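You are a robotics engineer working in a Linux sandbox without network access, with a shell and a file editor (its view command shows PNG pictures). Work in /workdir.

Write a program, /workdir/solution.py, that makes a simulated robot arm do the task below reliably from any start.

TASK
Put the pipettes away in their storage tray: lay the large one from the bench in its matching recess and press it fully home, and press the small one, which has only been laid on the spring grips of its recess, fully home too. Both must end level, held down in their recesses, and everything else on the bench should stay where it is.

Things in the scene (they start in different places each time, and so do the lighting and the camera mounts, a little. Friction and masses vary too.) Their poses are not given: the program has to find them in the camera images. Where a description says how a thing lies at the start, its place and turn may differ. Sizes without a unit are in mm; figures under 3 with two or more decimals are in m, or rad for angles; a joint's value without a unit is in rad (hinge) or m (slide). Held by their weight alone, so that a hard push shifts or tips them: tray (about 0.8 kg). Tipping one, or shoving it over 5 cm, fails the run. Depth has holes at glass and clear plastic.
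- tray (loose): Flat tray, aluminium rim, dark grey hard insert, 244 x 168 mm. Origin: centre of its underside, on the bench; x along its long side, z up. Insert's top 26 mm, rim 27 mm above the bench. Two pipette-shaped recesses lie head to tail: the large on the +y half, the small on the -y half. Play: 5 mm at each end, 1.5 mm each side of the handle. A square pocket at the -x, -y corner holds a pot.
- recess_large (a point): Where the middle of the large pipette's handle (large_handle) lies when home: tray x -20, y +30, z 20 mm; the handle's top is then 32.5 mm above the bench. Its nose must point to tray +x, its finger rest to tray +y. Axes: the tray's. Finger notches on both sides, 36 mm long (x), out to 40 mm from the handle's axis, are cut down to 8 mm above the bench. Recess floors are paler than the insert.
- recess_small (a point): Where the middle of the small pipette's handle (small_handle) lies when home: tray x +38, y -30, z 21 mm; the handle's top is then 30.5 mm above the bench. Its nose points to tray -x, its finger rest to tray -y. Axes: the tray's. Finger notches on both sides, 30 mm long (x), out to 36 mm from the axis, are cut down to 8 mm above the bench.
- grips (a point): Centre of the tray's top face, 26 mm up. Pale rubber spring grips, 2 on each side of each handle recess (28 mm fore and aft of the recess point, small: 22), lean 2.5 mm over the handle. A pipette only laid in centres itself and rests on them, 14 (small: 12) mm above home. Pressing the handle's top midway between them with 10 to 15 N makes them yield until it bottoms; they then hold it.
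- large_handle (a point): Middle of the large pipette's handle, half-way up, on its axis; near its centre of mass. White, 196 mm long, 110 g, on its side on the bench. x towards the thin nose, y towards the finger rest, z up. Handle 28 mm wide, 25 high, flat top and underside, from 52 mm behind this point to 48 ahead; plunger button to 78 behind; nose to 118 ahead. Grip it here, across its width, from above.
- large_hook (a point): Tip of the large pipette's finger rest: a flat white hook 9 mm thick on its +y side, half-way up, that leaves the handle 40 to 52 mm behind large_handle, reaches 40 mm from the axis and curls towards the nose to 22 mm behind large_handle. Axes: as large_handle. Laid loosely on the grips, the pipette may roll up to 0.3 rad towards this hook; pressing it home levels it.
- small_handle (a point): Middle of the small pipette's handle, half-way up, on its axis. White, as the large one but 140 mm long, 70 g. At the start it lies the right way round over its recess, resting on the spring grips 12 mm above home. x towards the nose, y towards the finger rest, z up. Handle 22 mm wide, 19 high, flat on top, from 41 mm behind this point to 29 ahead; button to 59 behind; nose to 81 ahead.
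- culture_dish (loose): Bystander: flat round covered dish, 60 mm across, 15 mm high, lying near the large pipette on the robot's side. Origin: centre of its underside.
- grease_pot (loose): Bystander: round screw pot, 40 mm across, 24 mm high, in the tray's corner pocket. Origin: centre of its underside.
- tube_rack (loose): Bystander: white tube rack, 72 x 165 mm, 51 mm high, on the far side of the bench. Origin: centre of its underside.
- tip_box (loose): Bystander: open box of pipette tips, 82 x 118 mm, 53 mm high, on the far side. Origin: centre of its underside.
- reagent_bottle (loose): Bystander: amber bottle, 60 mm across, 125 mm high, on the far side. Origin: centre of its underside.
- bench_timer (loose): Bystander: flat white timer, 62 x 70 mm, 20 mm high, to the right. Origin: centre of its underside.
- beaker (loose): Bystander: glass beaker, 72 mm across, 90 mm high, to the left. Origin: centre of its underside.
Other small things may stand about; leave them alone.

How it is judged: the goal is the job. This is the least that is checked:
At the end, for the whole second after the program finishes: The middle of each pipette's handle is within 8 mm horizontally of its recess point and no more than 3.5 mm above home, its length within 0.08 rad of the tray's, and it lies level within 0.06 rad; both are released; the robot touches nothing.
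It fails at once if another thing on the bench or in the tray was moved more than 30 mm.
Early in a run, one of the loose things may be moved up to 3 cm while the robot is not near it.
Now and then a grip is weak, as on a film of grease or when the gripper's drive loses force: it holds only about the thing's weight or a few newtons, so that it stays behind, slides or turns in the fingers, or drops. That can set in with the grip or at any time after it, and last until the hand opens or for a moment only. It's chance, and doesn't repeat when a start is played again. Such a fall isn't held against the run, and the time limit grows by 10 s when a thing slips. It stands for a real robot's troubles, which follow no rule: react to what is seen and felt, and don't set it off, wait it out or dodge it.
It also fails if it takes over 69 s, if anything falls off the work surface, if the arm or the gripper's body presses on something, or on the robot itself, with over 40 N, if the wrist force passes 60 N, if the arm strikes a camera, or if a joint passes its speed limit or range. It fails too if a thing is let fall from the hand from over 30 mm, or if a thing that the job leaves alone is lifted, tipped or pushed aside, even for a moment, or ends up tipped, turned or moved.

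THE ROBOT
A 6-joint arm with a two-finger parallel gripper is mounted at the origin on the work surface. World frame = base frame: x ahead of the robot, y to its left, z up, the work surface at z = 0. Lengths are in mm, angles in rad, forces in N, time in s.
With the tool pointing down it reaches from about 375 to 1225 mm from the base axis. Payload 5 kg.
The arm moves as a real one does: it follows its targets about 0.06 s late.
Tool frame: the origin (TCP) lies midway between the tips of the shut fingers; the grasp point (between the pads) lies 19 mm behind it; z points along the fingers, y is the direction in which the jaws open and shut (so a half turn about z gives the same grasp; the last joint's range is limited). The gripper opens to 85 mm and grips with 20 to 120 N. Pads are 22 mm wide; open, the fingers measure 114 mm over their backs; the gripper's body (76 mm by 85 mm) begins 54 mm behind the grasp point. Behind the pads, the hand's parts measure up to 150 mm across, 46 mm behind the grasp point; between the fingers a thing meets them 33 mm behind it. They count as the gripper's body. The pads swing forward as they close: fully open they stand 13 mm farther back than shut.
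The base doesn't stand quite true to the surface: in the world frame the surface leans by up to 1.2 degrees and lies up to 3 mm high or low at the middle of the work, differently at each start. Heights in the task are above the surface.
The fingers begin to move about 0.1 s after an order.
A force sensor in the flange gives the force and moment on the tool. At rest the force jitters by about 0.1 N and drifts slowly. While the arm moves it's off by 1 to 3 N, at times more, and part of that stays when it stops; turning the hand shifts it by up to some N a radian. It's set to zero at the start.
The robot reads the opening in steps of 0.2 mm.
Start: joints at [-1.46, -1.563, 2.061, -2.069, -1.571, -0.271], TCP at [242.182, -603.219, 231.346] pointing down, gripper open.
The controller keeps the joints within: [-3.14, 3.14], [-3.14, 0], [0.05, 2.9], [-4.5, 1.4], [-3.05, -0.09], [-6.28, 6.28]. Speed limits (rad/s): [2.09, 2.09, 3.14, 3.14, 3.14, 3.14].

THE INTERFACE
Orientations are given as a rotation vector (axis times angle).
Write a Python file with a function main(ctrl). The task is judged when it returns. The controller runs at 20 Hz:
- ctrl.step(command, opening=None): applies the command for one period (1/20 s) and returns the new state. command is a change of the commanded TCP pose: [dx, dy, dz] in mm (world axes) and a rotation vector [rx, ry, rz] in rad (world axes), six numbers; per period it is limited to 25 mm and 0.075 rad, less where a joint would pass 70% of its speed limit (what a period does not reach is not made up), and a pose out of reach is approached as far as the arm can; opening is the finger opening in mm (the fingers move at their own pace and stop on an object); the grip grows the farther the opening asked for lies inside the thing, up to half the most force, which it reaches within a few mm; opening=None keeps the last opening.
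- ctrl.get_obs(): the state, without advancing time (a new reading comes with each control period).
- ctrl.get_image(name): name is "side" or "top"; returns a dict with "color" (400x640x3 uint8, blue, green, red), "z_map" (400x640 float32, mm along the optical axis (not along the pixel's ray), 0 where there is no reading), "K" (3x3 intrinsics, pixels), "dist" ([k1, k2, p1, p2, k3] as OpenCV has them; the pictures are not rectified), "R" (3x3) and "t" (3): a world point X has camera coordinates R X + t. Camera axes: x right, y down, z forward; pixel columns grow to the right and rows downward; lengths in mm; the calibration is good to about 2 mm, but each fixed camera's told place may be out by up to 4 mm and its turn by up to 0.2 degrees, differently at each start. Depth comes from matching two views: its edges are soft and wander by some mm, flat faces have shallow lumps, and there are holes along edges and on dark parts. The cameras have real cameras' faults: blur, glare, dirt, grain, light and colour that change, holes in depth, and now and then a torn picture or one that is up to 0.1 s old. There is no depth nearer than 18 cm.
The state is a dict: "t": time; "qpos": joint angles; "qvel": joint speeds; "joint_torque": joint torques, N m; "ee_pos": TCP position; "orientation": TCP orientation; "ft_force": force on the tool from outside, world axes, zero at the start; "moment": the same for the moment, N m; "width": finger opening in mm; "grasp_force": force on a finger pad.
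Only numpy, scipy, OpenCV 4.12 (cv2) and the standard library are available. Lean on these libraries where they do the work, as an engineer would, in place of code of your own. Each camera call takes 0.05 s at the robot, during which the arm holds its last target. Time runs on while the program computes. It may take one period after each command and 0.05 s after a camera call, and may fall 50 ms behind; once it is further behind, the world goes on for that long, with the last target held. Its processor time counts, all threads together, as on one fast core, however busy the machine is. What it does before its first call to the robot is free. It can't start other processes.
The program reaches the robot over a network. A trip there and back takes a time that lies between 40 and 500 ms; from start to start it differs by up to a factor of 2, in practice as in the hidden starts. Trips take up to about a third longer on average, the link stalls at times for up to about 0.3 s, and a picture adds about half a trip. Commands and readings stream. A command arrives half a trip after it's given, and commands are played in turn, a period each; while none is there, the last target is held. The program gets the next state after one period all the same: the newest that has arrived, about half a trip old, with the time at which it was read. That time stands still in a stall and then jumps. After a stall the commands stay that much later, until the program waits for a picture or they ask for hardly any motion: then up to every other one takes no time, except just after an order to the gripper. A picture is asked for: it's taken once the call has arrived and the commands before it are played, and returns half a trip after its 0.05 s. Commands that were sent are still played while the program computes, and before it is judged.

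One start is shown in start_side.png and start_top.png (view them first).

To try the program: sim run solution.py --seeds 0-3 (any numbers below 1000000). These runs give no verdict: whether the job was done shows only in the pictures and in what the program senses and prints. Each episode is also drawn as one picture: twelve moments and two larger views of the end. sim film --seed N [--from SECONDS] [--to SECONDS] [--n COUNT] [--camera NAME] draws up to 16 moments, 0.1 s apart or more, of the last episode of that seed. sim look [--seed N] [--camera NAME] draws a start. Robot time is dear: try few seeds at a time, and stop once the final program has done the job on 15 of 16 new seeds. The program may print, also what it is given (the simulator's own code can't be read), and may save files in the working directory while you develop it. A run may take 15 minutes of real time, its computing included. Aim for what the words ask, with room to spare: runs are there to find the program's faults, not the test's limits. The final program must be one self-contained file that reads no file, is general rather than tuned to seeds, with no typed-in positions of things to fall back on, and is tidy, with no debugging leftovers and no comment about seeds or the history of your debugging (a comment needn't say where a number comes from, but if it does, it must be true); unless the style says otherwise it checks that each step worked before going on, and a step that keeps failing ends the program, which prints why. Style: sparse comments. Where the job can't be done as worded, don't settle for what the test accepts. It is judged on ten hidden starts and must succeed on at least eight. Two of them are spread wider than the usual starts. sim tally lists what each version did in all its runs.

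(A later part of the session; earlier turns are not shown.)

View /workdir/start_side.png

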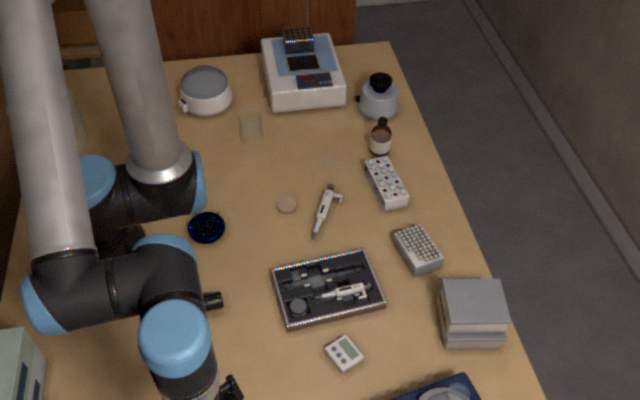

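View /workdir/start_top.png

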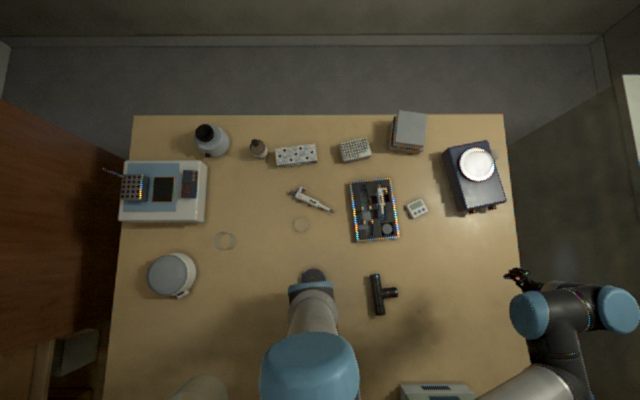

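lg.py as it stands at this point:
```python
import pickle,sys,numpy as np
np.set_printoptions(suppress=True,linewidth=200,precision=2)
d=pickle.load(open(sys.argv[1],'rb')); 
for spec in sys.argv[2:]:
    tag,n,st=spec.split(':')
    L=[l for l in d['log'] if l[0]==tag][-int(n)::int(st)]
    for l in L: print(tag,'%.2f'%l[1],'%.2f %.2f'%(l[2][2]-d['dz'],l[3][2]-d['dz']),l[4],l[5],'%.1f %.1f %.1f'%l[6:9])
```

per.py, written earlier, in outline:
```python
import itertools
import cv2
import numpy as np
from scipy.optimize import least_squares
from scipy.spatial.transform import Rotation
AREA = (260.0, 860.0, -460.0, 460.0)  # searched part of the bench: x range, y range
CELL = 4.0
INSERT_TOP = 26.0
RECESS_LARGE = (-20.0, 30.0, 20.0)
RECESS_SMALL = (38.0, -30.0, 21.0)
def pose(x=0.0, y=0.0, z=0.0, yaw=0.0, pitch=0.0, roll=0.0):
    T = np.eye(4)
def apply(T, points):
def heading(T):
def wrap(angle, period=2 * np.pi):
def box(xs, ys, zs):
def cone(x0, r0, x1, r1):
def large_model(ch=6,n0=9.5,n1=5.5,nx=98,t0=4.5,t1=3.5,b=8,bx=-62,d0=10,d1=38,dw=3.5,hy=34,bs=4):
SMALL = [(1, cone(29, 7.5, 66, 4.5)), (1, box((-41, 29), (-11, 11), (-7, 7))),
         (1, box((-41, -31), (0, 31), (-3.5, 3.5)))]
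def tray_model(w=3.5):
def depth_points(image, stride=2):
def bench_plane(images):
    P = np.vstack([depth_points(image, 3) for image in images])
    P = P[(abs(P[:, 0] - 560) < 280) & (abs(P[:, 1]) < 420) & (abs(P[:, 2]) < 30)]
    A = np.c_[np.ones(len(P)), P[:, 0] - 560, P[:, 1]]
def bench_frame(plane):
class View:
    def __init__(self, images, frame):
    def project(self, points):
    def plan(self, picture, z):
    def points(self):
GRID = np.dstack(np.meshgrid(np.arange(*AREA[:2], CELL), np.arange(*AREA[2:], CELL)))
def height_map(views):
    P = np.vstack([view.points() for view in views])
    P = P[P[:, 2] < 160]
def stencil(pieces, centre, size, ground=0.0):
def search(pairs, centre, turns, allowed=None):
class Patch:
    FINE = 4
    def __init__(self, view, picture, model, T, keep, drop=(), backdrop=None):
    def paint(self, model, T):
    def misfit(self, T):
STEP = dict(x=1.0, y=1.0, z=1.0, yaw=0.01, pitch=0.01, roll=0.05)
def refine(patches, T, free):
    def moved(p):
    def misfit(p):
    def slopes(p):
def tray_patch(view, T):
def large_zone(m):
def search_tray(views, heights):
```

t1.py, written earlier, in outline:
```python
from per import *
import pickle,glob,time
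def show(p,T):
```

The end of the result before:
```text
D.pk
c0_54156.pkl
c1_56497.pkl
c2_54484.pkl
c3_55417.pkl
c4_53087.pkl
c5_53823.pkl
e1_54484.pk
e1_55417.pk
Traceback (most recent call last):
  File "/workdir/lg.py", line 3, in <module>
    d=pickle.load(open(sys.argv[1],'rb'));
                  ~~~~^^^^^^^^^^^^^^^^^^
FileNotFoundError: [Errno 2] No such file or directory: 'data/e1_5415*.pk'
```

```bash
cd /workdir; python3 lg.py data/e1_55417.pk touch:22:1 small:80:2 probe:100:3 grasp:20:2 lift:30:3 lay:100:4 large:90:2;  python3 lg.py data/e1_54484.pk  small:80:3 probe:100:1 lay:100:4 large:90:3
cat > t4.py <<'E'
import pickle,glob,numpy as np,cv2
from per import *
rows=[]
for f in sorted(glob.glob('data/e1*')):
    d=pickle.load(open(f,'rb'))
    for c in('side','top'):
        r=[]
        for k in('above','lifted','hover','hover0','laid','end'):
            v=View(d['shots'][k][c],d['frame']); C=d['P'] if k in('above','lifted') else d['T']
            u=v.project(C[:3,3]+[0,0,30]); s=130 if c=='side' else 90
            r.append(cv2.resize(cv2.getRectSubPix(v.color,(s,s),tuple(u)),(320,320),interpolation=cv2.INTER_CUBIC))
        rows.append(np.hstack(r))
cv2.imwrite('pics/a.png',np.vstack(rows))
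E
python3 t4.py
```

View /workdir/pics/a.png

```text
touch 9.54 27.84 28.45 [-6.04 -4.   -0.09] [-0.16  0.2   0.03] 0.0 0.0 0.0
touch 9.58 27.64 28.30 [-6.13 -4.08  0.12] [-0.16  0.18  0.06] 0.0 0.0 0.0
touch 9.64 27.44 28.16 [-5.78 -4.24  0.33] [-0.15  0.21  0.05] 0.0 0.0 0.0
touch 9.68 27.24 28.02 [-6.02 -4.25  0.31] [-0.16  0.19  0.04] 0.0 0.0 0.0
touch 9.74 27.04 27.77 [-6.4  -4.29  0.25] [-0.15  0.2   0.04] 0.0 0.0 0.0
touch 9.78 26.84 27.60 [-6.2  -4.34  0.2 ] [-0.16  0.21  0.05] 0.0 0.0 0.0
touch 9.84 26.64 27.37 [-6.03 -4.22  0.56] [-0.16  0.17  0.05] 0.0 0.0 0.0
touch 9.89 26.44 27.19 [-6.35 -4.44  0.35] [-0.15  0.2   0.05] 0.0 0.0 0.0
touch 9.94 26.24 26.99 [-6.17 -4.08  0.38] [-0.16  0.19  0.06] 0.0 0.0 0.0
touch 9.98 26.04 26.81 [-6.35 -4.22  0.35] [-0.18  0.17  0.05] 0.0 0.0 0.0
touch 10.04 25.84 26.58 [-6.5  -4.2   0.43] [-0.18  0.22  0.04] 0.0 0.0 0.0
touch 10.09 25.64 26.39 [-6.22 -4.11  0.59] [-0.15  0.19  0.04] 0.0 0.0 0.0
touch 10.13 25.44 26.22 [-5.92 -3.9   0.17] [-0.15  0.19  0.05] 0.0 0.0 0.0
touch 10.18 25.24 26.09 [-9.12 -5.8   8.99] [-0.73  1.04  0.05] 0.0 4.3 0.0
touch 10.24 25.24 26.05 [-9.58 -6.19 12.38] [-0.81  1.13  0.05] 0.0 5.9 0.0
touch 10.28 25.24 26.02 [-9.64 -6.59 14.67] [-0.89  1.22  0.04] 0.0 7.2 0.0
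touch 10.34 25.24 25.99 [-10.28  -7.06  18.27] [-1.    1.41  0.05] 0.0 9.0 0.0
touch 10.39 25.24 25.98 [-10.28  -6.79  17.83] [-0.97  1.39  0.04] 0.0 8.9 0.0
touch 10.43 25.24 25.99 [-10.18  -7.01  17.67] [-0.99  1.4   0.04] 0.0 8.7 0.0
touch 10.49 25.24 25.99 [-10.16  -6.96  17.27] [-0.95  1.33  0.02] 0.0 8.5 0.0
touch 10.53 25.24 25.99 [-9.99 -6.65 17.15] [-0.95  1.31  0.05] 0.0 8.4 0.0
touch 10.59 25.24 26.00 [-9.9  -6.6  17.27] [-0.94  1.3   0.05] 0.0 8.4 0.0
small 13.94 46.50 47.44 [1.26 5.17 0.19] [ 0.2  -0.07  0.01] 0.0 0.0 0.0
small 14.03 46.00 46.98 [0.92 5.3  0.36] [ 0.2  -0.05  0.01] 0.0 0.0 0.0
small 14.14 45.50 46.43 [ 0.88  5.58 -0.04] [ 0.22 -0.04 -0.01] 0.0 0.0 0.0
small 14.24 45.00 45.92 [1.15 5.58 0.34] [ 0.21 -0.05  0.02] 0.0 0.0 0.0
small 14.34 44.50 45.43 [1.28 5.59 0.23] [ 0.21 -0.06  0.  ] 0.0 0.0 0.0
small 14.43 44.00 44.97 [ 1.46  5.87 -0.17] [ 0.23 -0.07  0.01] 0.0 0.0 0.0
small 14.54 43.50 44.42 [1.46 5.84 0.26] [ 0.21 -0.08  0.01] 0.0 0.0 0.0
small 14.63 43.00 43.96 [1.64 5.94 0.02] [ 0.22 -0.08  0.  ] 0.0 0.0 0.0
small 14.74 42.50 43.42 [ 1.42  5.84 -0.14] [ 0.22 -0.06 -0.01] 0.0 0.0 0.0
small 14.83 42.00 42.96 [ 1.41  5.64 -0.05] [ 0.22 -0.08 -0.01] 0.0 0.0 0.0
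small 14.93 41.50 42.47 [1.34 6.07 0.01] [ 0.22 -0.06  0.  ] 0.0 0.0 0.0
small 15.03 41.00 41.98 [1.35 5.88 0.71] [ 0.19 -0.05  0.  ] 0.0 0.3 0.0
small 15.13 40.50 41.51 [0.95 5.29 1.15] [0.18 0.03 0.01] 0.0 0.4 0.0
small 15.23 40.00 41.05 [0.98 6.14 1.42] [ 0.24  0.05 -0.01] 0.0 0.5 0.0
small 15.34 39.50 40.54 [0.75 5.66 1.74] [ 0.21  0.16 -0.  ] 0.0 0.8 0.0
small 15.43 39.00 40.10 [0.75 5.79 2.02] [0.19 0.13 0.01] 0.0 1.0 0.0
small 15.54 38.50 39.57 [1.07 5.86 2.19] [ 0.23  0.09 -0.02] 0.0 1.0 0.0
small 15.64 38.00 39.07 [0.65 6.3  2.5 ] [0.19 0.16 0.  ] 0.0 1.2 0.0
small 15.73 37.50 38.63 [0.16 6.43 2.63] [0.23 0.16 0.01] 0.0 1.2 0.0
small 15.83 37.00 38.11 [0.07 6.08 2.1 ] [0.24 0.2  0.02] 0.0 1.0 0.0
small 15.94 36.50 37.59 [0.06 5.89 2.31] [0.24 0.15 0.01] -0.0 1.2 0.0
small 16.04 36.00 37.09 [0.69 6.1  2.18] [0.21 0.1  0.  ] -0.0 1.0 0.0
small 16.14 35.50 36.53 [0.78 5.76 1.2 ] [ 0.16 -0.    0.02] -0.0 0.6 0.0
small 16.24 35.00 36.04 [0.51 6.39 1.44] [0.35 0.15 0.  ] -0.0 0.6 0.0
small 16.33 34.50 35.56 [0.78 5.75 1.63] [0.23 0.07 0.  ] -0.0 0.6 0.0
small 16.40 34.00 35.23 [0.93 5.42 1.25] [ 0.21  0.13 -0.  ] -0.0 0.5 0.0
small 16.53 33.50 34.51 [0.87 5.73 0.53] [ 0.23  0.   -0.  ] -0.0 0.1 0.0
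small 16.64 33.00 34.00 [0.99 5.96 0.45] [ 0.28 -0.08 -0.  ] -0.0 0.1 0.0
small 16.74 32.50 33.49 [1.01 5.78 0.07] [ 0.22 -0.06  0.  ] 0.0 0.0 0.0
small 16.83 32.00 33.00 [ 0.96  5.85 -0.05] [ 0.22 -0.06  0.01] 0.0 0.0 0.0
small 16.94 31.50 32.47 [ 1.42  6.04 -0.12] [ 0.23 -0.06  0.01] 0.0 0.0 0.0
small 17.04 31.00 31.97 [1.57 5.92 0.61] [ 0.23 -0.05 -0.  ] 0.0 0.0 0.0
small 17.13 30.50 31.52 [1.1  5.97 0.65] [ 0.24 -0.05 -0.01] 0.0 0.0 0.0
small 17.23 30.00 31.01 [1.48 6.08 0.35] [ 0.23 -0.07 -0.  ] 0.0 0.0 0.0
small 17.34 29.50 30.59 [ 2.34  2.64 10.65] [-0.77 -0.33  0.  ] 0.0 5.3 0.0
small 17.44 29.00 30.46 [ 3.44  1.1  18.86] [-1.2  -0.54  0.01] 0.0 9.5 0.0
small 17.54 28.75 30.34 [ 3.97 -0.45 27.41] [-1.65 -0.77  0.01] 0.0 13.8 0.0
small 17.64 28.75 30.21 [ 4.57 -1.93 35.54] [-2.06 -0.97  0.01] 0.0 18.0 0.0
small 17.73 28.75 30.20 [ 4.73 -2.41 36.1 ] [-2.13 -0.98  0.01] 0.0 18.3 0.0
small 17.83 28.75 30.22 [ 4.67 -2.35 35.49] [-2.07 -0.97  0.01] 0.0 18.0 0.0
probe 21.33 15.00 15.01 [-6.03 -3.75  0.26] [-0.14  0.2   0.05] 40.0 0.0 39.7
probe 21.49 15.00 15.02 [-6.41 -3.78  0.3 ] [-0.14  0.21  0.05] 40.0 0.0 38.8
probe 21.64 15.00 15.00 [-6.37 -3.76  0.2 ] [-0.17  0.19  0.04] 39.1 0.0 37.9
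probe 21.79 15.00 15.01 [-6.3  -3.68  0.26] [-0.15  0.2   0.04] 38.2 0.0 37.0
probe 21.94 15.00 15.00 [-6.37 -3.74  0.28] [-0.14  0.21  0.05] 37.3 0.0 36.1
probe 22.09 15.00 15.01 [-6.34 -3.73  0.36] [-0.15  0.19  0.04] 36.4 0.0 35.2
probe 22.24 15.00 15.01 [-6.36 -3.71  0.21] [-0.15  0.19  0.05] 35.5 0.0 34.3
probe 22.38 15.00 15.01 [-6.25 -3.84  0.28] [-0.16  0.19  0.05] 34.6 0.0 33.4
probe 22.54 15.00 15.01 [-6.13 -3.91  0.25] [-0.15  0.21  0.05] 33.7 0.0 32.5
probe 22.68 15.00 15.02 [-6.18 -3.65  0.19] [-0.15  0.2   0.04] 32.8 0.0 31.6
probe 22.83 15.00 15.01 [-6.24 -3.6   0.46] [-0.15  0.19  0.06] 31.9 0.0 30.7
probe 22.99 15.00 15.00 [-6.33 -3.59  0.24] [-0.14  0.2   0.04] 31.0 0.0 29.8
probe 23.14 15.00 15.01 [-6.35 -3.59  0.15] [-0.15  0.2   0.06] 30.1 0.0 28.9
probe 23.29 15.00 15.00 [-6.29 -3.58  0.3 ] [-0.16  0.2   0.05] 29.2 0.0 28.0
probe 23.44 15.00 15.00 [-6.48 -3.58  0.17] [-0.15  0.21  0.05] 28.3 0.0 27.1
probe 23.59 15.00 15.01 [-6.16 -3.74  0.38] [-0.14  0.2   0.04] 27.4 0.0 26.2
probe 23.73 15.00 15.02 [-6.41 -3.85  0.26] [-0.15  0.2   0.06] 26.5 0.0 25.3
probe 23.89 15.00 15.01 [-6.29 -3.72  0.16] [-0.14  0.2   0.04] 25.6 0.0 24.4
probe 24.04 15.00 15.01 [-6.4  -3.79  0.16] [-0.14  0.19  0.04] 24.7 0.0 23.5
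probe 24.19 15.00 15.01 [-6.37 -3.81  0.2 ] [-0.14  0.19  0.05] 23.8 0.0 22.6
probe 24.34 15.00 15.03 [-6.29 -3.09  0.26] [0.14 0.2  0.04] 22.9 0.5 21.7
probe 24.48 15.00 15.05 [-6.39 -2.37  0.22] [0.25 0.25 0.05] 22.0 0.7 21.7
probe 24.64 15.00 15.05 [-6.67 -2.48  0.9 ] [0.24 0.29 0.04] 21.8 2.3 21.7
probe 24.78 15.00 15.06 [-6.86 -2.5   0.96] [0.24 0.31 0.05] 21.8 2.3 40.0
probe 24.93 15.00 15.07 [-6.8  -2.38  0.99] [0.23 0.3  0.05] 21.8 2.3 40.0
probe 25.09 15.00 15.00 [-6.27 -3.81  0.06] [-0.15  0.18  0.05] 39.8 0.0 40.0
grasp 28.68 3.50 3.50 [-1.94 -1.91  0.11] [-0.07  0.03  0.02] 46.1 0.0 15.0
grasp 28.78 3.50 3.50 [-1.92 -1.84  0.18] [-0.09  0.03  0.01] 46.1 0.0 15.0
grasp 28.88 3.50 3.51 [-1.69 -1.79  0.08] [-0.06  0.03  0.03] 40.1 0.0 15.0
grasp 28.98 3.50 3.56 [-6.24 -2.68 24.28] [-0.38  1.32  0.  ] 26.1 60.0 15.0
grasp 29.08 3.50 3.74 [-2.36 -1.86  5.55] [-0.01  0.18  0.01] 26.1 58.8 15.0
grasp 29.18 3.50 3.72 [-2.55 -1.96  5.42] [-0.03  0.17  0.01] 26.1 58.8 15.0
grasp 29.27 3.50 3.75 [-2.23 -1.82  5.43] [-0.03  0.19  0.03] 26.1 58.8 15.0
grasp 29.38 3.50 3.73 [-2.15 -1.82  5.32] [-0.02  0.19  0.02] 26.1 58.8 15.0
grasp 29.48 3.50 3.73 [-2.3  -1.71  5.49] [-0.02  0.19  0.03] 26.1 58.8 15.0
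grasp 29.57 3.50 3.73 [-2.31 -1.88  5.39] [-0.01  0.17  0.01] 26.1 58.8 15.0
lift 29.68 5.11 3.74 [-2.33 -1.75  5.41] [-0.03  0.19  0.02] 26.1 58.8 15.0
lift 29.83 23.75 5.52 [-2.39 -1.57 -2.83] [-0.09  0.05  0.01] 25.9 59.0 15.0
lift 29.98 48.61 23.35 [-2.12 -0.77 -2.56] [-0.08  0.05  0.  ] 25.9 59.0 15.0
lift 30.12 61.04 46.94 [-2.57 -2.54  0.95] [-0.07  0.06  0.01] 25.9 59.0 15.0
lift 30.15 61.04 50.51 [-2.58 -3.19 -0.05] [-0.12  0.05  0.01] 25.9 59.0 15.0
lift 30.43 61.04 61.10 [-1.46 -2.19 -1.31] [-0.08  0.04  0.01] 25.9 59.0 15.0
lift 30.58 61.04 61.00 [-1.72 -2.04 -1.37] [-0.07  0.04  0.01] 25.9 59.0 15.0
lay 37.27 34.00 38.34 [-5.68 -4.01  0.48] [-0.12  0.18  0.05] 25.9 59.0 15.0
lay 37.46 34.00 33.82 [-5.84 -4.1  -0.6 ] [-0.14  0.18  0.04] 25.9 59.0 15.0
lay 37.66 33.75 33.94 [-5.87 -4.21 -0.68] [-0.16  0.2   0.02] 25.9 59.0 15.0
lay 37.87 32.75 33.48 [-6.29 -4.13 -0.63] [-0.16  0.18  0.05] 25.9 59.0 15.0
lay 38.07 31.75 32.47 [-6.39 -3.67 -0.8 ] [-0.14  0.19  0.04] 25.9 59.0 15.0
lay 38.27 30.75 31.45 [-5.8  -4.01 -1.  ] [-0.16  0.18  0.04] 25.9 59.0 15.0
lay 38.47 29.75 30.45 [-5.86 -4.01 -0.68] [-0.15  0.2   0.02] 25.9 59.0 15.0
lay 38.66 28.75 29.49 [-6.35 -3.75 -0.82] [-0.16  0.2   0.05] 25.9 59.0 15.0
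lay 38.87 27.75 28.46 [-6.22 -3.86 -0.79] [-0.17  0.19  0.04] 25.9 59.0 15.0
lay 39.07 26.75 27.44 [-6.34 -3.51 -0.68] [-0.15  0.2   0.06] 25.9 59.0 15.0
lay 39.26 25.75 26.50 [-6.36 -3.62 -1.01] [-0.16  0.18  0.05] 25.9 59.0 15.0
lay 39.46 24.75 25.50 [-6.37 -3.32 -0.41] [-0.1   0.21  0.05] 25.9 59.1 15.0
lay 39.66 23.75 24.55 [-6.38 -2.71  0.04] [0.08 0.19 0.06] 25.9 59.1 15.0
lay 39.87 22.75 23.56 [-6.31 -2.41  0.59] [0.24 0.21 0.07] 25.9 59.2 15.0
lay 40.07 21.75 22.60 [-6.51 -2.53  0.95] [0.21 0.2  0.08] 25.9 59.3 15.0
lay 40.27 20.75 21.64 [-6.56 -2.75  2.01] [0.15 0.19 0.07] 25.9 59.3 15.0
lay 40.47 19.75 20.65 [-6.28 -2.31  2.21] [0.14 0.21 0.08] 25.9 59.4 15.0
lay 40.67 18.75 19.66 [-6.18 -2.46  2.19] [0.17 0.18 0.09] 25.9 59.3 15.0
lay 40.87 17.75 18.68 [-6.67 -2.2   2.02] [0.19 0.18 0.08] 25.9 59.3 15.0
lay 41.07 16.75 17.62 [-6.26 -2.72  1.36] [0.19 0.16 0.09] 25.9 59.2 15.0
lay 41.27 15.75 16.61 [-5.91 -2.48  0.73] [0.19 0.15 0.08] 25.9 59.2 15.0
lay 41.47 14.75 15.60 [-5.83 -2.41  0.38] [0.2  0.18 0.08] 25.9 59.2 15.0
lay 41.67 14.00 14.55 [-6.07 -2.24 -0.26] [0.24 0.18 0.08] 25.9 59.1 15.0
lay 41.86 14.00 14.03 [-6.46 -2.5  -0.  ] [0.23 0.2  0.07] 25.9 59.1 15.0
large 47.88 50.75 51.68 [0.75 6.09 0.36] [ 0.22 -0.07 -0.01] 0.0 0.0 0.0
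large 47.98 50.25 51.13 [1.01 6.29 0.09] [ 0.23 -0.06 -0.  ] 0.0 0.0 0.0
large 48.08 49.75 50.67 [1.07 6.04 0.13] [ 0.24 -0.05  0.01] 0.0 0.0 0.0
large 48.18 49.25 50.14 [1.43 6.11 0.17] [ 0.23 -0.08  0.  ] 0.0 0.0 0.0
large 48.27 48.75 49.67 [1.56 5.78 0.24] [ 0.22 -0.07  0.02] 0.0 0.0 0.0
large 48.38 48.25 49.14 [1.31 5.9  0.23] [ 0.22 -0.07  0.01] 0.0 0.0 0.0
large 48.48 47.75 48.68 [1.14 6.22 0.17] [ 0.23 -0.06 -0.01] 0.0 0.0 0.0
large 48.58 47.25 48.14 [1.23 5.89 0.5 ] [ 0.22 -0.07  0.  ] 0.0 0.0 0.0
large 48.68 46.75 47.64 [1.19 5.97 0.17] [ 0.23 -0.06  0.  ] 0.0 0.0 0.0
large 48.78 46.25 47.14 [0.89 5.85 0.05] [ 0.22 -0.06 -0.  ] 0.0 0.0 0.0
large 48.88 45.75 46.65 [1.08 6.02 0.27] [ 0.22 -0.06 -0.01] 0.0 0.0 0.0
large 48.98 45.25 46.14 [1.04 6.33 0.31] [ 0.23 -0.05  0.02] 0.0 0.0 0.0
large 49.08 44.75 45.69 [1.3  6.24 0.66] [ 0.21 -0.05  0.02] 0.0 0.0 0.0
large 49.17 44.25 45.19 [0.91 5.55 0.44] [ 0.21 -0.04  0.01] 0.0 0.0 0.0
large 49.28 43.75 44.63 [1.01 5.7  0.53] [ 0.22 -0.05 -0.  ] 0.0 0.0 0.0
large 49.38 43.25 44.13 [1.02 6.   0.49] [ 0.22 -0.06  0.  ] 0.0 0.0 0.0
large 49.48 42.75 43.64 [1.12 6.07 0.46] [ 0.24 -0.04  0.  ] 0.0 0.0 0.0
large 49.58 42.25 43.20 [1.09 5.81 0.24] [ 0.23 -0.07  0.01] 0.0 0.0 0.0
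large 49.68 41.75 42.63 [1.11 5.88 0.25] [ 0.22 -0.06  0.01] 0.0 0.0 0.0
large 49.77 41.25 42.17 [1.06 6.14 0.06] [ 0.23 -0.05  0.02] 0.0 0.0 0.0
large 49.88 40.75 41.66 [1.35 6.01 0.24] [ 0.23 -0.06  0.01] 0.0 0.0 0.0
large 49.98 40.25 41.14 [1.27 5.91 0.37] [ 0.21 -0.07  0.01] 0.0 0.0 0.0
large 50.08 39.75 40.68 [1.08 6.41 0.03] [ 0.25 -0.06  0.01] 0.0 0.0 0.0
large 50.17 39.25 40.18 [1.1  6.21 0.03] [ 0.23 -0.04  0.01] 0.0 0.0 0.0
large 50.28 38.75 39.63 [1.17 6.35 0.14] [ 0.23 -0.07  0.  ] 0.0 0.0 0.0
large 50.38 38.25 39.15 [1.05 6.35 0.21] [ 0.24 -0.05  0.01] 0.0 0.0 0.0
large 50.48 37.75 38.69 [ 1.2   5.85 -0.08] [ 0.23 -0.07  0.01] 0.0 0.0 0.0
large 50.58 37.25 38.20 [1.11 6.11 0.15] [ 0.23 -0.07  0.01] 0.0 0.0 0.0
large 50.67 36.75 37.68 [0.64 5.74 0.04] [ 0.23 -0.06  0.01] 0.0 0.0 0.0
large 50.73 36.25 37.38 [1.13 5.84 0.43] [ 0.21 -0.09 -0.01] 0.0 0.0 0.0
large 50.88 35.75 36.64 [ 1.03  5.6  -0.09] [ 0.22 -0.06  0.  ] 0.0 0.0 0.0
large 50.98 35.25 36.45 [1.09 5.84 0.06] [ 0.22 -0.05  0.  ] 0.0 0.0 0.0
large 51.08 34.75 36.01 [1.12 6.03 0.25] [ 0.22 -0.07  0.02] 0.0 0.0 0.0
large 51.18 34.25 35.48 [1.31 5.77 0.22] [ 0.22 -0.06  0.  ] 0.0 0.0 0.0
large 51.28 33.75 34.98 [1.03 5.79 0.19] [ 0.23 -0.06  0.02] 0.0 0.0 0.0
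large 51.38 33.25 34.52 [0.92 6.19 0.13] [ 0.24 -0.06  0.01] 0.0 0.0 0.0
large 51.48 32.75 34.02 [0.78 5.98 0.04] [ 0.24 -0.06  0.01] 0.0 0.0 0.0
large 51.58 32.25 33.48 [0.8  6.04 0.25] [ 0.22 -0.07  0.01] 0.0 0.0 0.0
large 51.68 31.75 32.97 [1.01 5.8  0.37] [ 0.23 -0.05  0.  ] 0.0 0.0 0.0
large 51.77 31.25 32.53 [2.28 5.7  3.11] [ 0.1  -0.32  0.01] 0.0 1.7 0.0
large 51.88 30.75 32.35 [ 3.23  1.76 15.83] [-0.97 -0.62  0.  ] 0.0 7.9 0.0
large 51.98 30.50 32.23 [ 4.62 -0.22 25.74] [-1.48 -0.99  0.01] 0.0 12.8 0.0
large 52.08 30.50 32.13 [ 5.68 -1.82 34.83] [-1.96 -1.31  0.01] 0.0 17.5 0.0
large 52.18 30.50 32.07 [ 6.44 -2.62 40.18] [-2.23 -1.55  0.02] 0.0 20.2 0.0
large 52.28 30.50 32.09 [ 6.68 -2.51 39.16] [-2.19 -1.54  0.02] 0.0 19.7 0.0
small 11.53 46.50 47.33 [0.46 0.01 0.16] [ 0.04 -0.01 -0.02] 0.0 0.0 0.0
small 11.68 45.75 46.56 [ 0.42 -0.3  -0.14] [ 0.04 -0.02  0.  ] 0.0 0.0 0.0
small 11.83 45.00 45.81 [ 0.21 -0.27  0.25] [ 0.04 -0.02 -0.01] 0.0 0.0 0.0
small 11.98 44.25 45.06 [ 0.63 -0.03 -0.03] [ 0.05 -0.01 -0.01] 0.0 0.0 0.0
small 12.13 43.50 44.31 [ 0.27 -0.21  0.03] [ 0.03 -0.01  0.  ] 0.0 0.0 0.0
small 12.28 42.75 43.56 [ 0.14 -0.1   0.17] [ 0.04 -0.02  0.  ] 0.0 0.0 0.0
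small 12.43 42.00 42.79 [ 0.41 -0.39  0.52] [ 0.02 -0.03  0.01] 0.0 0.0 0.0
small 12.58 41.25 42.08 [-0.44 -0.07  1.05] [ 0.02  0.04 -0.  ] 0.0 0.3 0.0
small 12.73 40.50 41.36 [-0.67 -0.38  2.2 ] [0.05 0.16 0.  ] 0.0 0.6 0.0
small 12.88 39.75 40.62 [-0.82 -0.09  2.1 ] [ 0.03  0.23 -0.01] 0.0 0.8 0.0
small 13.03 39.00 39.91 [-0.81 -0.21  2.7 ] [0.04 0.22 0.01] 0.0 1.0 0.0
small 13.18 38.25 39.16 [-1.22 -0.31  2.9 ] [ 0.01  0.3  -0.01] 0.0 1.2 0.0
small 13.33 37.50 38.43 [-1.16  0.19  2.59] [ 0.06  0.28 -0.  ] 0.0 1.1 0.0
small 13.48 36.75 37.68 [-0.86 -0.28  2.84] [0.02 0.26 0.  ] 0.0 1.2 0.0
small 13.63 36.00 36.90 [-0.52  0.06  1.64] [0.09 0.18 0.02] 0.0 0.8 0.0
small 13.78 35.25 36.13 [-0.62  0.23  1.25] [ 0.12  0.15 -0.01] -0.0 0.6 0.0
small 13.93 34.50 35.34 [-0.74 -0.01  0.66] [0.08 0.1  0.01] 0.0 0.4 0.0
small 14.08 33.75 34.57 [-0.18  0.15  0.26] [ 0.04 -0.02 -0.  ] 0.0 0.0 0.0
small 14.23 33.00 33.81 [-0.12  0.03  0.47] [0.05 0.   0.01] 0.0 0.0 0.0
small 14.38 32.25 33.05 [-0.06 -0.42  0.27] [ 0.03 -0.02 -0.  ] 0.0 0.0 0.0
small 14.53 31.50 32.31 [-0.28 -0.33 -0.06] [ 0.04 -0.01 -0.02] 0.0 0.0 0.0
small 14.68 30.75 31.55 [-0.22 -0.1   0.15] [ 0.04 -0.01  0.  ] 0.0 0.0 0.0
small 14.83 30.00 30.81 [-0.51 -0.55  3.46] [-0.09  0.03  0.  ] 0.0 1.8 0.0
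small 14.98 29.25 30.61 [-3.35 -3.49 15.17] [-0.94  0.86 -0.02] 0.0 7.4 0.0
small 15.13 28.75 30.45 [-4.31 -4.49 24.14] [-1.15  1.24 -0.03] 0.0 11.9 0.0
small 15.28 28.75 30.37 [-5.07 -4.89 27.77] [-1.26  1.41 -0.02] 0.0 14.0 0.0
small 15.43 28.75 30.39 [-4.9  -4.6  27.52] [-1.22  1.35 -0.02] 0.0 13.7 0.0
probe 18.93 15.00 15.17 [3.19 5.31 1.55] [-0.43  0.17  0.15] 40.0 1.1 39.7
probe 18.98 15.00 15.17 [3.22 5.25 1.27] [-0.44  0.17  0.16] 40.0 1.1 39.4
probe 19.03 15.00 15.19 [3.1  5.11 1.53] [-0.44  0.17  0.15] 40.0 1.1 39.1
probe 19.08 15.00 15.17 [3.23 5.34 1.5 ] [-0.45  0.19  0.15] 40.0 1.1 38.8
probe 19.13 15.00 15.15 [3.42 6.2  1.79] [-0.14  0.15  0.16] 39.8 0.7 38.5
probe 19.18 15.00 15.13 [3.65 6.55 1.17] [-0.08 -0.05  0.11] 39.4 0.4 38.5
probe 19.23 15.00 15.09 [4.23 6.66 0.43] [-0.03 -0.08  0.14] 39.1 0.2 38.5
probe 19.28 15.00 15.05 [4.14 7.08 0.07] [ 0.01 -0.07  0.13] 38.9 0.0 38.5
probe 19.33 15.00 15.03 [4.01 7.01 0.23] [ 0.03 -0.06  0.13] 38.5 0.0 38.5
probe 19.38 15.00 15.01 [4.16 7.01 0.13] [ 0.03 -0.07  0.13] 38.5 0.0 38.5
probe 19.43 15.00 15.01 [4.16 7.05 0.16] [ 0.04 -0.06  0.13] 38.5 0.0 38.5
probe 19.48 15.00 15.02 [ 4.22  6.76 -0.05] [ 0.03 -0.07  0.13] 38.5 0.0 38.5
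probe 19.53 15.00 15.00 [4.34 6.93 0.16] [ 0.03 -0.05  0.13] 38.5 0.0 38.5
probe 19.58 15.00 15.01 [4.26 6.98 0.15] [ 0.05 -0.07  0.13] 38.5 0.0 40.0
probe 19.63 15.00 15.00 [ 4.16  6.98 -0.04] [ 0.01 -0.06  0.14] 38.5 0.0 40.0
probe 19.68 15.00 15.01 [ 4.11  6.99 -0.07] [ 0.01 -0.07  0.13] 38.5 0.0 40.0
probe 19.73 15.00 15.01 [4.17 6.99 0.13] [ 0.03 -0.07  0.13] 38.5 0.0 40.0
probe 19.78 15.00 15.02 [4.12 6.6  0.21] [-0.05 -0.04  0.14] 40.0 0.1 40.0
probe 19.83 15.00 15.04 [ 4.17  6.33 -0.39] [-0.16 -0.07  0.13] 40.0 0.3 40.0
probe 19.88 15.00 15.02 [ 4.26  6.32 -0.15] [-0.16 -0.03  0.12] 40.0 0.3 40.0
probe 19.93 15.00 15.06 [ 4.09  6.32 -0.05] [-0.17 -0.05  0.12] 40.0 0.3 40.0
lay 33.23 34.00 38.28 [3.91 7.03 0.72] [ 0.05 -0.05  0.12] 25.9 59.0 15.0
lay 33.42 34.00 33.79 [ 3.9   7.19 -1.23] [ 0.01 -0.04  0.13] 25.9 59.0 15.0
lay 33.62 33.75 33.91 [ 3.77  7.17 -1.12] [ 0.   -0.03  0.14] 25.9 59.0 15.0
lay 33.83 32.75 33.49 [ 4.07  7.27 -1.17] [ 0.02 -0.04  0.13] 25.9 59.0 15.0
lay 34.02 31.75 32.46 [ 3.84  6.72 -1.41] [ 0.03 -0.04  0.14] 25.9 59.0 15.0
lay 34.23 30.75 31.47 [ 3.69  7.18 -1.11] [ 0.03 -0.04  0.14] 25.9 59.0 15.0
lay 34.42 29.75 30.47 [ 3.87  6.97 -1.26] [ 0.03 -0.05  0.13] 25.9 59.0 15.0
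lay 34.62 28.75 29.53 [3.84 6.41 0.51] [-0.16 -0.06  0.13] 25.9 59.1 15.0
lay 34.83 27.75 28.67 [3.83 5.42 0.78] [-0.4  -0.06  0.14] 25.9 59.2 15.0
lay 35.02 26.75 27.77 [3.64 4.37 1.89] [-0.66 -0.08  0.14] 25.9 59.3 15.0
lay 35.23 25.75 26.72 [3.63 5.33 1.02] [-0.53 -0.09  0.11] 25.9 59.2 15.0
lay 35.42 24.75 25.69 [4.14 5.31 0.88] [-0.53 -0.09  0.11] 25.9 59.2 15.0
lay 35.62 23.75 24.69 [3.76 5.06 0.83] [-0.53 -0.07  0.1 ] 25.9 59.2 15.0
lay 35.83 22.75 23.74 [3.8  5.31 1.56] [-0.6  -0.04  0.1 ] 25.9 59.2 15.0
lay 36.02 21.75 22.75 [3.67 5.33 1.55] [-0.53 -0.06  0.07] 25.9 59.2 15.0
lay 36.23 20.75 21.78 [3.78 5.4  1.66] [-0.52 -0.08  0.09] 25.9 59.3 15.0
lay 36.42 19.75 20.78 [4.14 5.09 1.96] [-0.5  -0.07  0.08] 25.9 59.3 15.0
lay 36.62 18.75 19.78 [3.89 5.3  1.36] [-0.5  -0.07  0.08] 25.9 59.2 15.0
lay 36.83 17.75 18.76 [3.79 5.03 0.84] [-0.52 -0.08  0.09] 25.9 59.2 15.0
lay 37.02 16.75 17.72 [3.97 4.88 1.27] [-0.55 -0.09  0.07] 25.9 59.2 15.0
lay 37.23 15.75 16.70 [4.03 4.88 0.32] [-0.56 -0.08  0.07] 25.9 59.1 15.0
lay 37.42 14.75 15.63 [ 4.44  5.8  -0.26] [-0.47 -0.08  0.07] 25.9 59.0 15.0
lay 37.62 14.00 14.62 [ 4.32  5.38 -0.33] [-0.49 -0.07  0.09] 25.9 59.0 15.0
lay 37.83 14.00 14.04 [ 4.11  5.53 -0.65] [-0.45 -0.06  0.07] 25.9 59.0 15.0
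large 43.77 51.25 52.06 [ 0.18 -0.04  0.15] [0.05 0.   0.  ] 0.0 0.0 0.0
large 43.92 50.50 51.30 [0.5  0.02 0.35] [ 0.03 -0.02  0.02] 0.0 0.0 0.0
large 44.07 49.75 50.56 [ 0.22 -0.24  0.42] [0.03 0.   0.01] 0.0 0.0 0.0
large 44.22 49.00 49.82 [ 0.31 -0.18  0.46] [ 0.04 -0.02 -0.01] 0.0 0.0 0.0
large 44.37 48.25 49.05 [ 0.03 -0.13  0.09] [ 0.05 -0.03 -0.01] 0.0 0.0 0.0
large 44.52 47.50 48.30 [-0.06 -0.09  0.21] [ 0.03 -0.01 -0.01] 0.0 0.0 0.0
large 44.67 46.75 47.56 [ 0.09 -0.22 -0.15] [ 0.04 -0.    0.02] 0.0 0.0 0.0
large 44.82 46.00 46.81 [ 0.42 -0.   -0.18] [ 0.03 -0.02 -0.02] 0.0 0.0 0.0
large 44.97 45.25 46.05 [ 0.48 -0.11 -0.22] [ 0.04 -0.01 -0.  ] 0.0 0.0 0.0
large 45.12 44.50 45.31 [-0.02 -0.3   0.07] [ 0.03 -0.02 -0.  ] 0.0 0.0 0.0
large 45.27 43.75 44.55 [-0.04 -0.28  0.33] [ 0.03 -0.01  0.  ] 0.0 0.0 0.0
large 45.42 43.00 43.81 [0.32 0.13 0.53] [ 0.05 -0.02  0.02] 0.0 0.0 0.0
large 45.57 42.25 43.05 [0.39 0.03 0.07] [ 0.03 -0.01 -0.  ] 0.0 0.0 0.0
large 45.72 41.50 42.32 [ 0.48 -0.24  0.11] [ 0.03 -0.03 -0.01] 0.0 0.0 0.0
large 45.87 40.75 41.56 [ 0.44 -0.3   0.3 ] [ 0.03 -0.03 -0.01] 0.0 0.0 0.0
large 46.02 40.00 40.81 [ 0.18 -0.41  0.06] [ 0.05 -0.01 -0.01] 0.0 0.0 0.0
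large 46.17 39.25 40.06 [-0.04 -0.77  0.15] [ 0.04 -0.01 -0.01] 0.0 0.0 0.0
large 46.32 38.50 39.31 [-0.21 -0.53  0.14] [ 0.03 -0.02 -0.01] 0.0 0.0 0.0
large 46.47 37.75 38.56 [-0.44 -0.14  0.83] [ 0.03 -0.01  0.  ] 0.0 0.0 0.0
large 46.62 37.00 37.81 [ 0.38 -0.46  0.16] [ 0.04 -0.02  0.01] 0.0 0.0 0.0
large 46.77 36.25 37.07 [ 0.34 -0.16  0.31] [ 0.04 -0.01 -0.01] 0.0 0.0 0.0
large 46.92 35.50 36.31 [0.12 0.14 0.53] [ 0.04 -0.01  0.01] 0.0 0.0 0.0
large 47.07 34.75 35.55 [-0.05 -0.26  0.29] [ 0.04 -0.    0.01] 0.0 0.0 0.0
large 47.22 34.00 34.80 [-0.12 -0.45  0.46] [ 0.04 -0.01  0.  ] 0.0 0.0 0.0
large 47.37 33.25 34.05 [ 0.14 -0.18  0.3 ] [ 0.04 -0.   -0.01] 0.0 0.0 0.0
large 47.52 32.50 33.29 [ 0.09 -0.09  0.53] [ 0.04 -0.02 -0.  ] 0.0 0.0 0.0
large 47.67 31.75 32.59 [ 0.05 -1.54  5.41] [-0.37  0.07 -0.01] 0.0 2.4 0.0
large 47.82 31.00 32.42 [-3.59 -3.76 19.53] [-1.11  1.14  0.  ] 0.0 9.5 0.0
large 47.97 31.00 32.28 [-6.37 -5.51 30.27] [-1.59  1.85  0.  ] 0.0 15.0 0.0
large 48.12 31.00 32.30 [-5.37 -4.41 27.66] [-1.24  1.5  -0.  ] 0.0 13.6 0.0
[ WARN:0@1.193] global loadsave.cpp:1063 imwrite_ Unsupported depth image for selected encoder is fallbacked to CV_8U.
```

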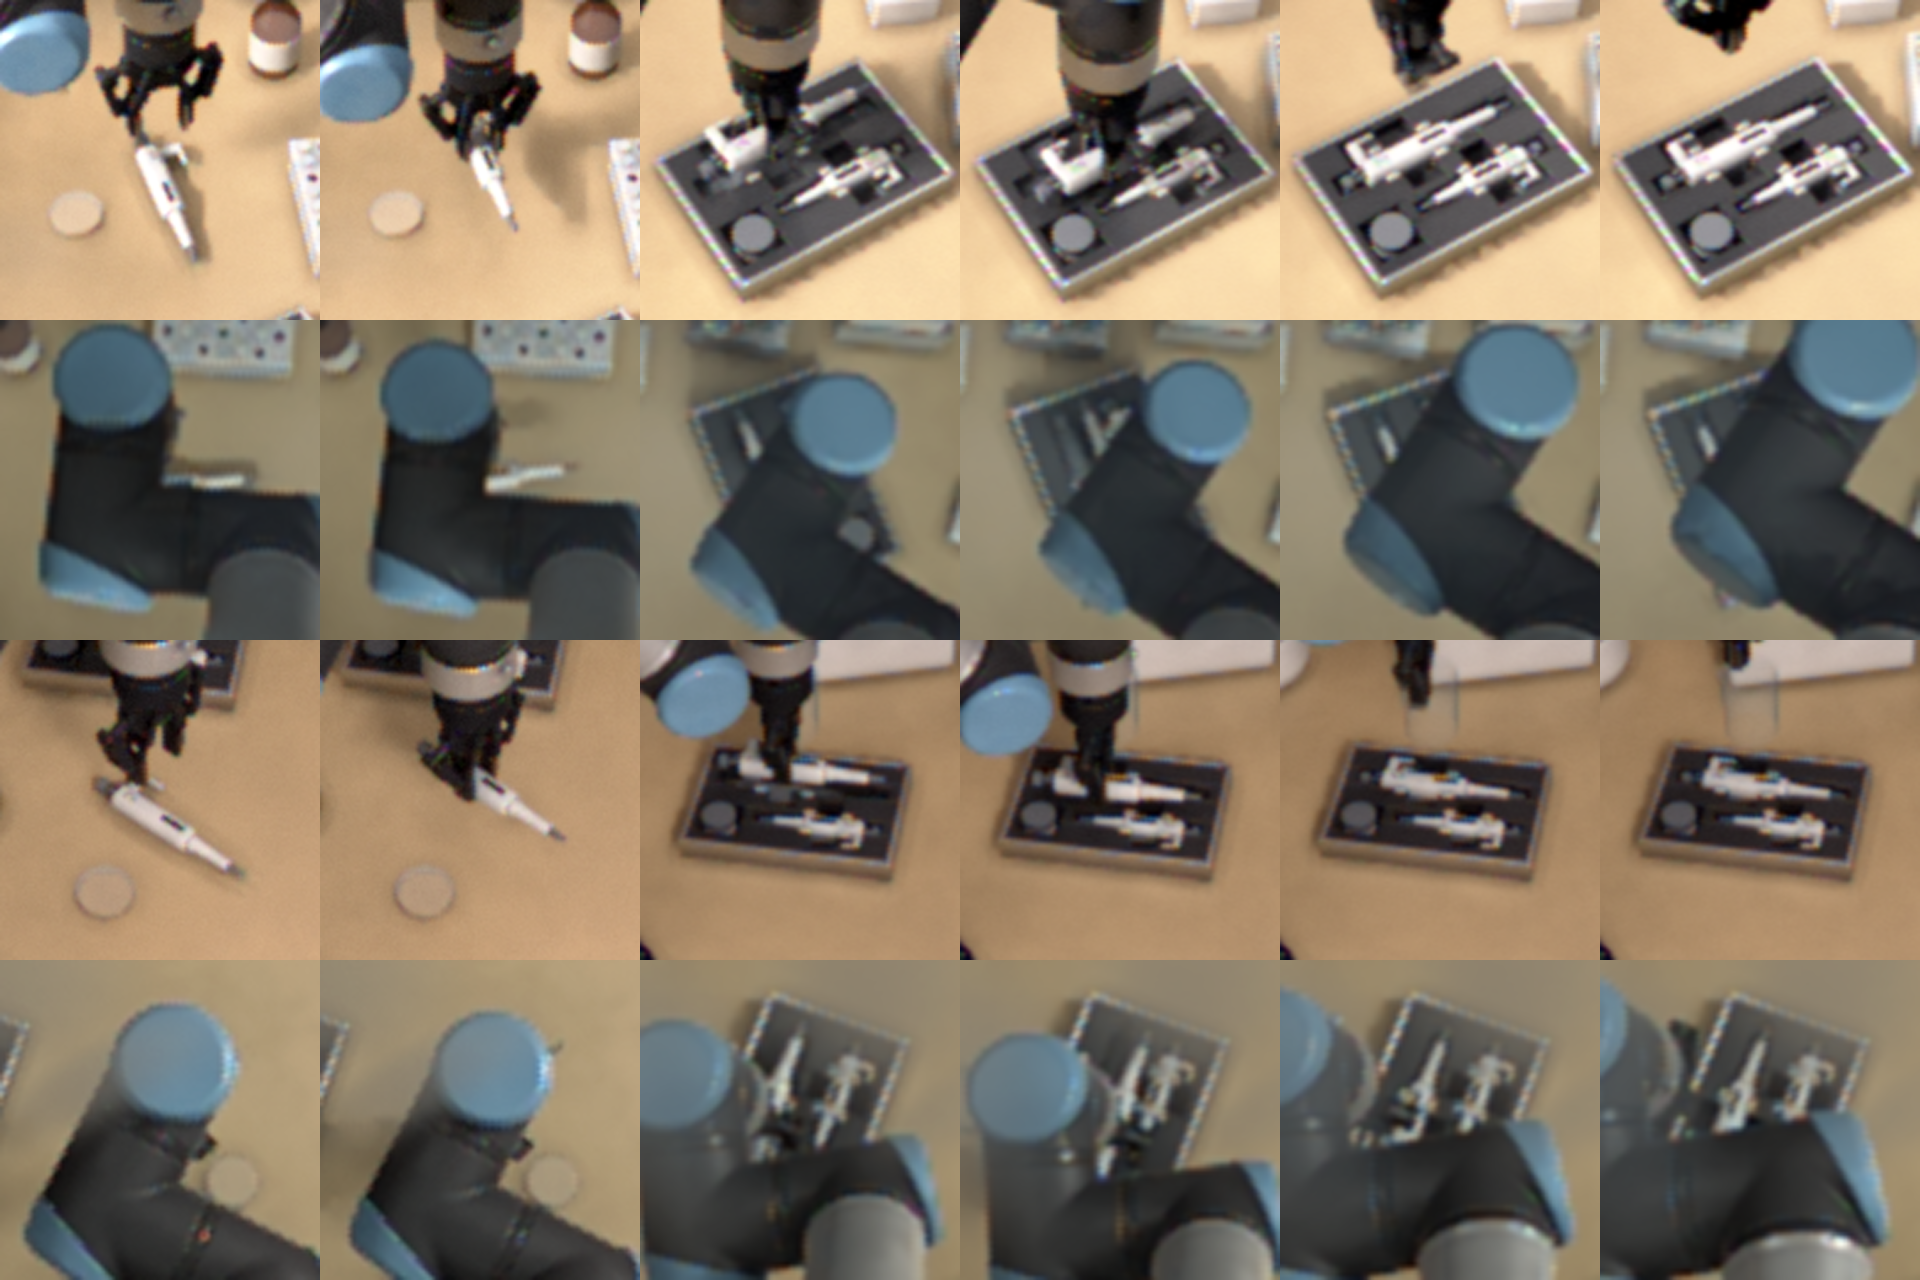

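```bash
cd /workdir; cat > t5.py <<'E'
from t1 import *
import per
np.set_printoptions(suppress=True,linewidth=200,precision=2)
D=pickle.load(open('data/D.pk','rb'))
items=[(v,B) for v,A,B in D[0::2]]
for f in sorted(glob.glob('data/e1*')):
    d=pickle.load(open(f,'rb')); v=View(d['shots']['end']['side'],bench_frame(d['pl'][0]))
    B=d['T']@pose(-20,30,20-d['dz'])
    for k in range(3): B,e=refine([Patch(v,v.grey,LARGE,B,large_zone(4))],B,('x','y','yaw'))
    items.append((v,B))
names='ch n0 n1 nx t0 t1 b bx d0 d1 dw hy'.split(); x=np.array([6,9.5,5.5,98,4.5,3.5,8,-62,10,38,3.5,34.])
for blur in(0.8,1.0,1.2):
  per.BLUR=blur
  for it in range(4):
    P=[Patch(v,v.blue,large_model(*x),B,large_zone(5)) for v,B in items]
    items=[(v,refine([p],B,('x','y','yaw'))[0]) for p,(v,B) in zip(P,items)]
    def f(x):
        m=large_model(*x); r=[]
        for p,(v,B) in zip(P,items): p.model=m; r.append(p.misfit(B))
        return np.concatenate(r)
    for k in range(2):
        r=f(x); J=np.array([f(x+d)-f(x-d) for d in .5*np.eye(len(x))]).T
        x=x-np.linalg.solve(J.T@J+.3*np.eye(len(x)),J.T@r)
  print(blur,dict(zip(names,np.round(x,1).tolist())),np.mean(r**2))
E
OMP_NUM_THREADS=1 python3 t5.py
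```

```text
0.8 {'ch': 12.4, 'n0': 6.9, 'n1': 4.8, 'nx': 94.9, 't0': 5.3, 't1': 0.8, 'b': 6.8, 'bx': -59.1, 'd0': 10.6, 'd1': 36.5, 'dw': 3.0, 'hy': 38.7} 0.09799385529750518
1.0 {'ch': 12.5, 'n0': 6.5, 'n1': 4.6, 'nx': 95.1, 't0': 5.6, 't1': 0.8, 'b': 6.3, 'bx': -58.9, 'd0': 10.6, 'd1': 36.2, 'dw': 2.1, 'hy': 38.5} 0.09042145166898775
1.2 {'ch': 12.7, 'n0': 6.1, 'n1': 4.3, 'nx': 95.4, 't0': 5.8, 't1': 0.6, 'b': 5.5, 'bx': -58.7, 'd0': 10.7, 'd1': 36.3, 'dw': 1.0, 'hy': 38.5} 0.08746717212739986
```

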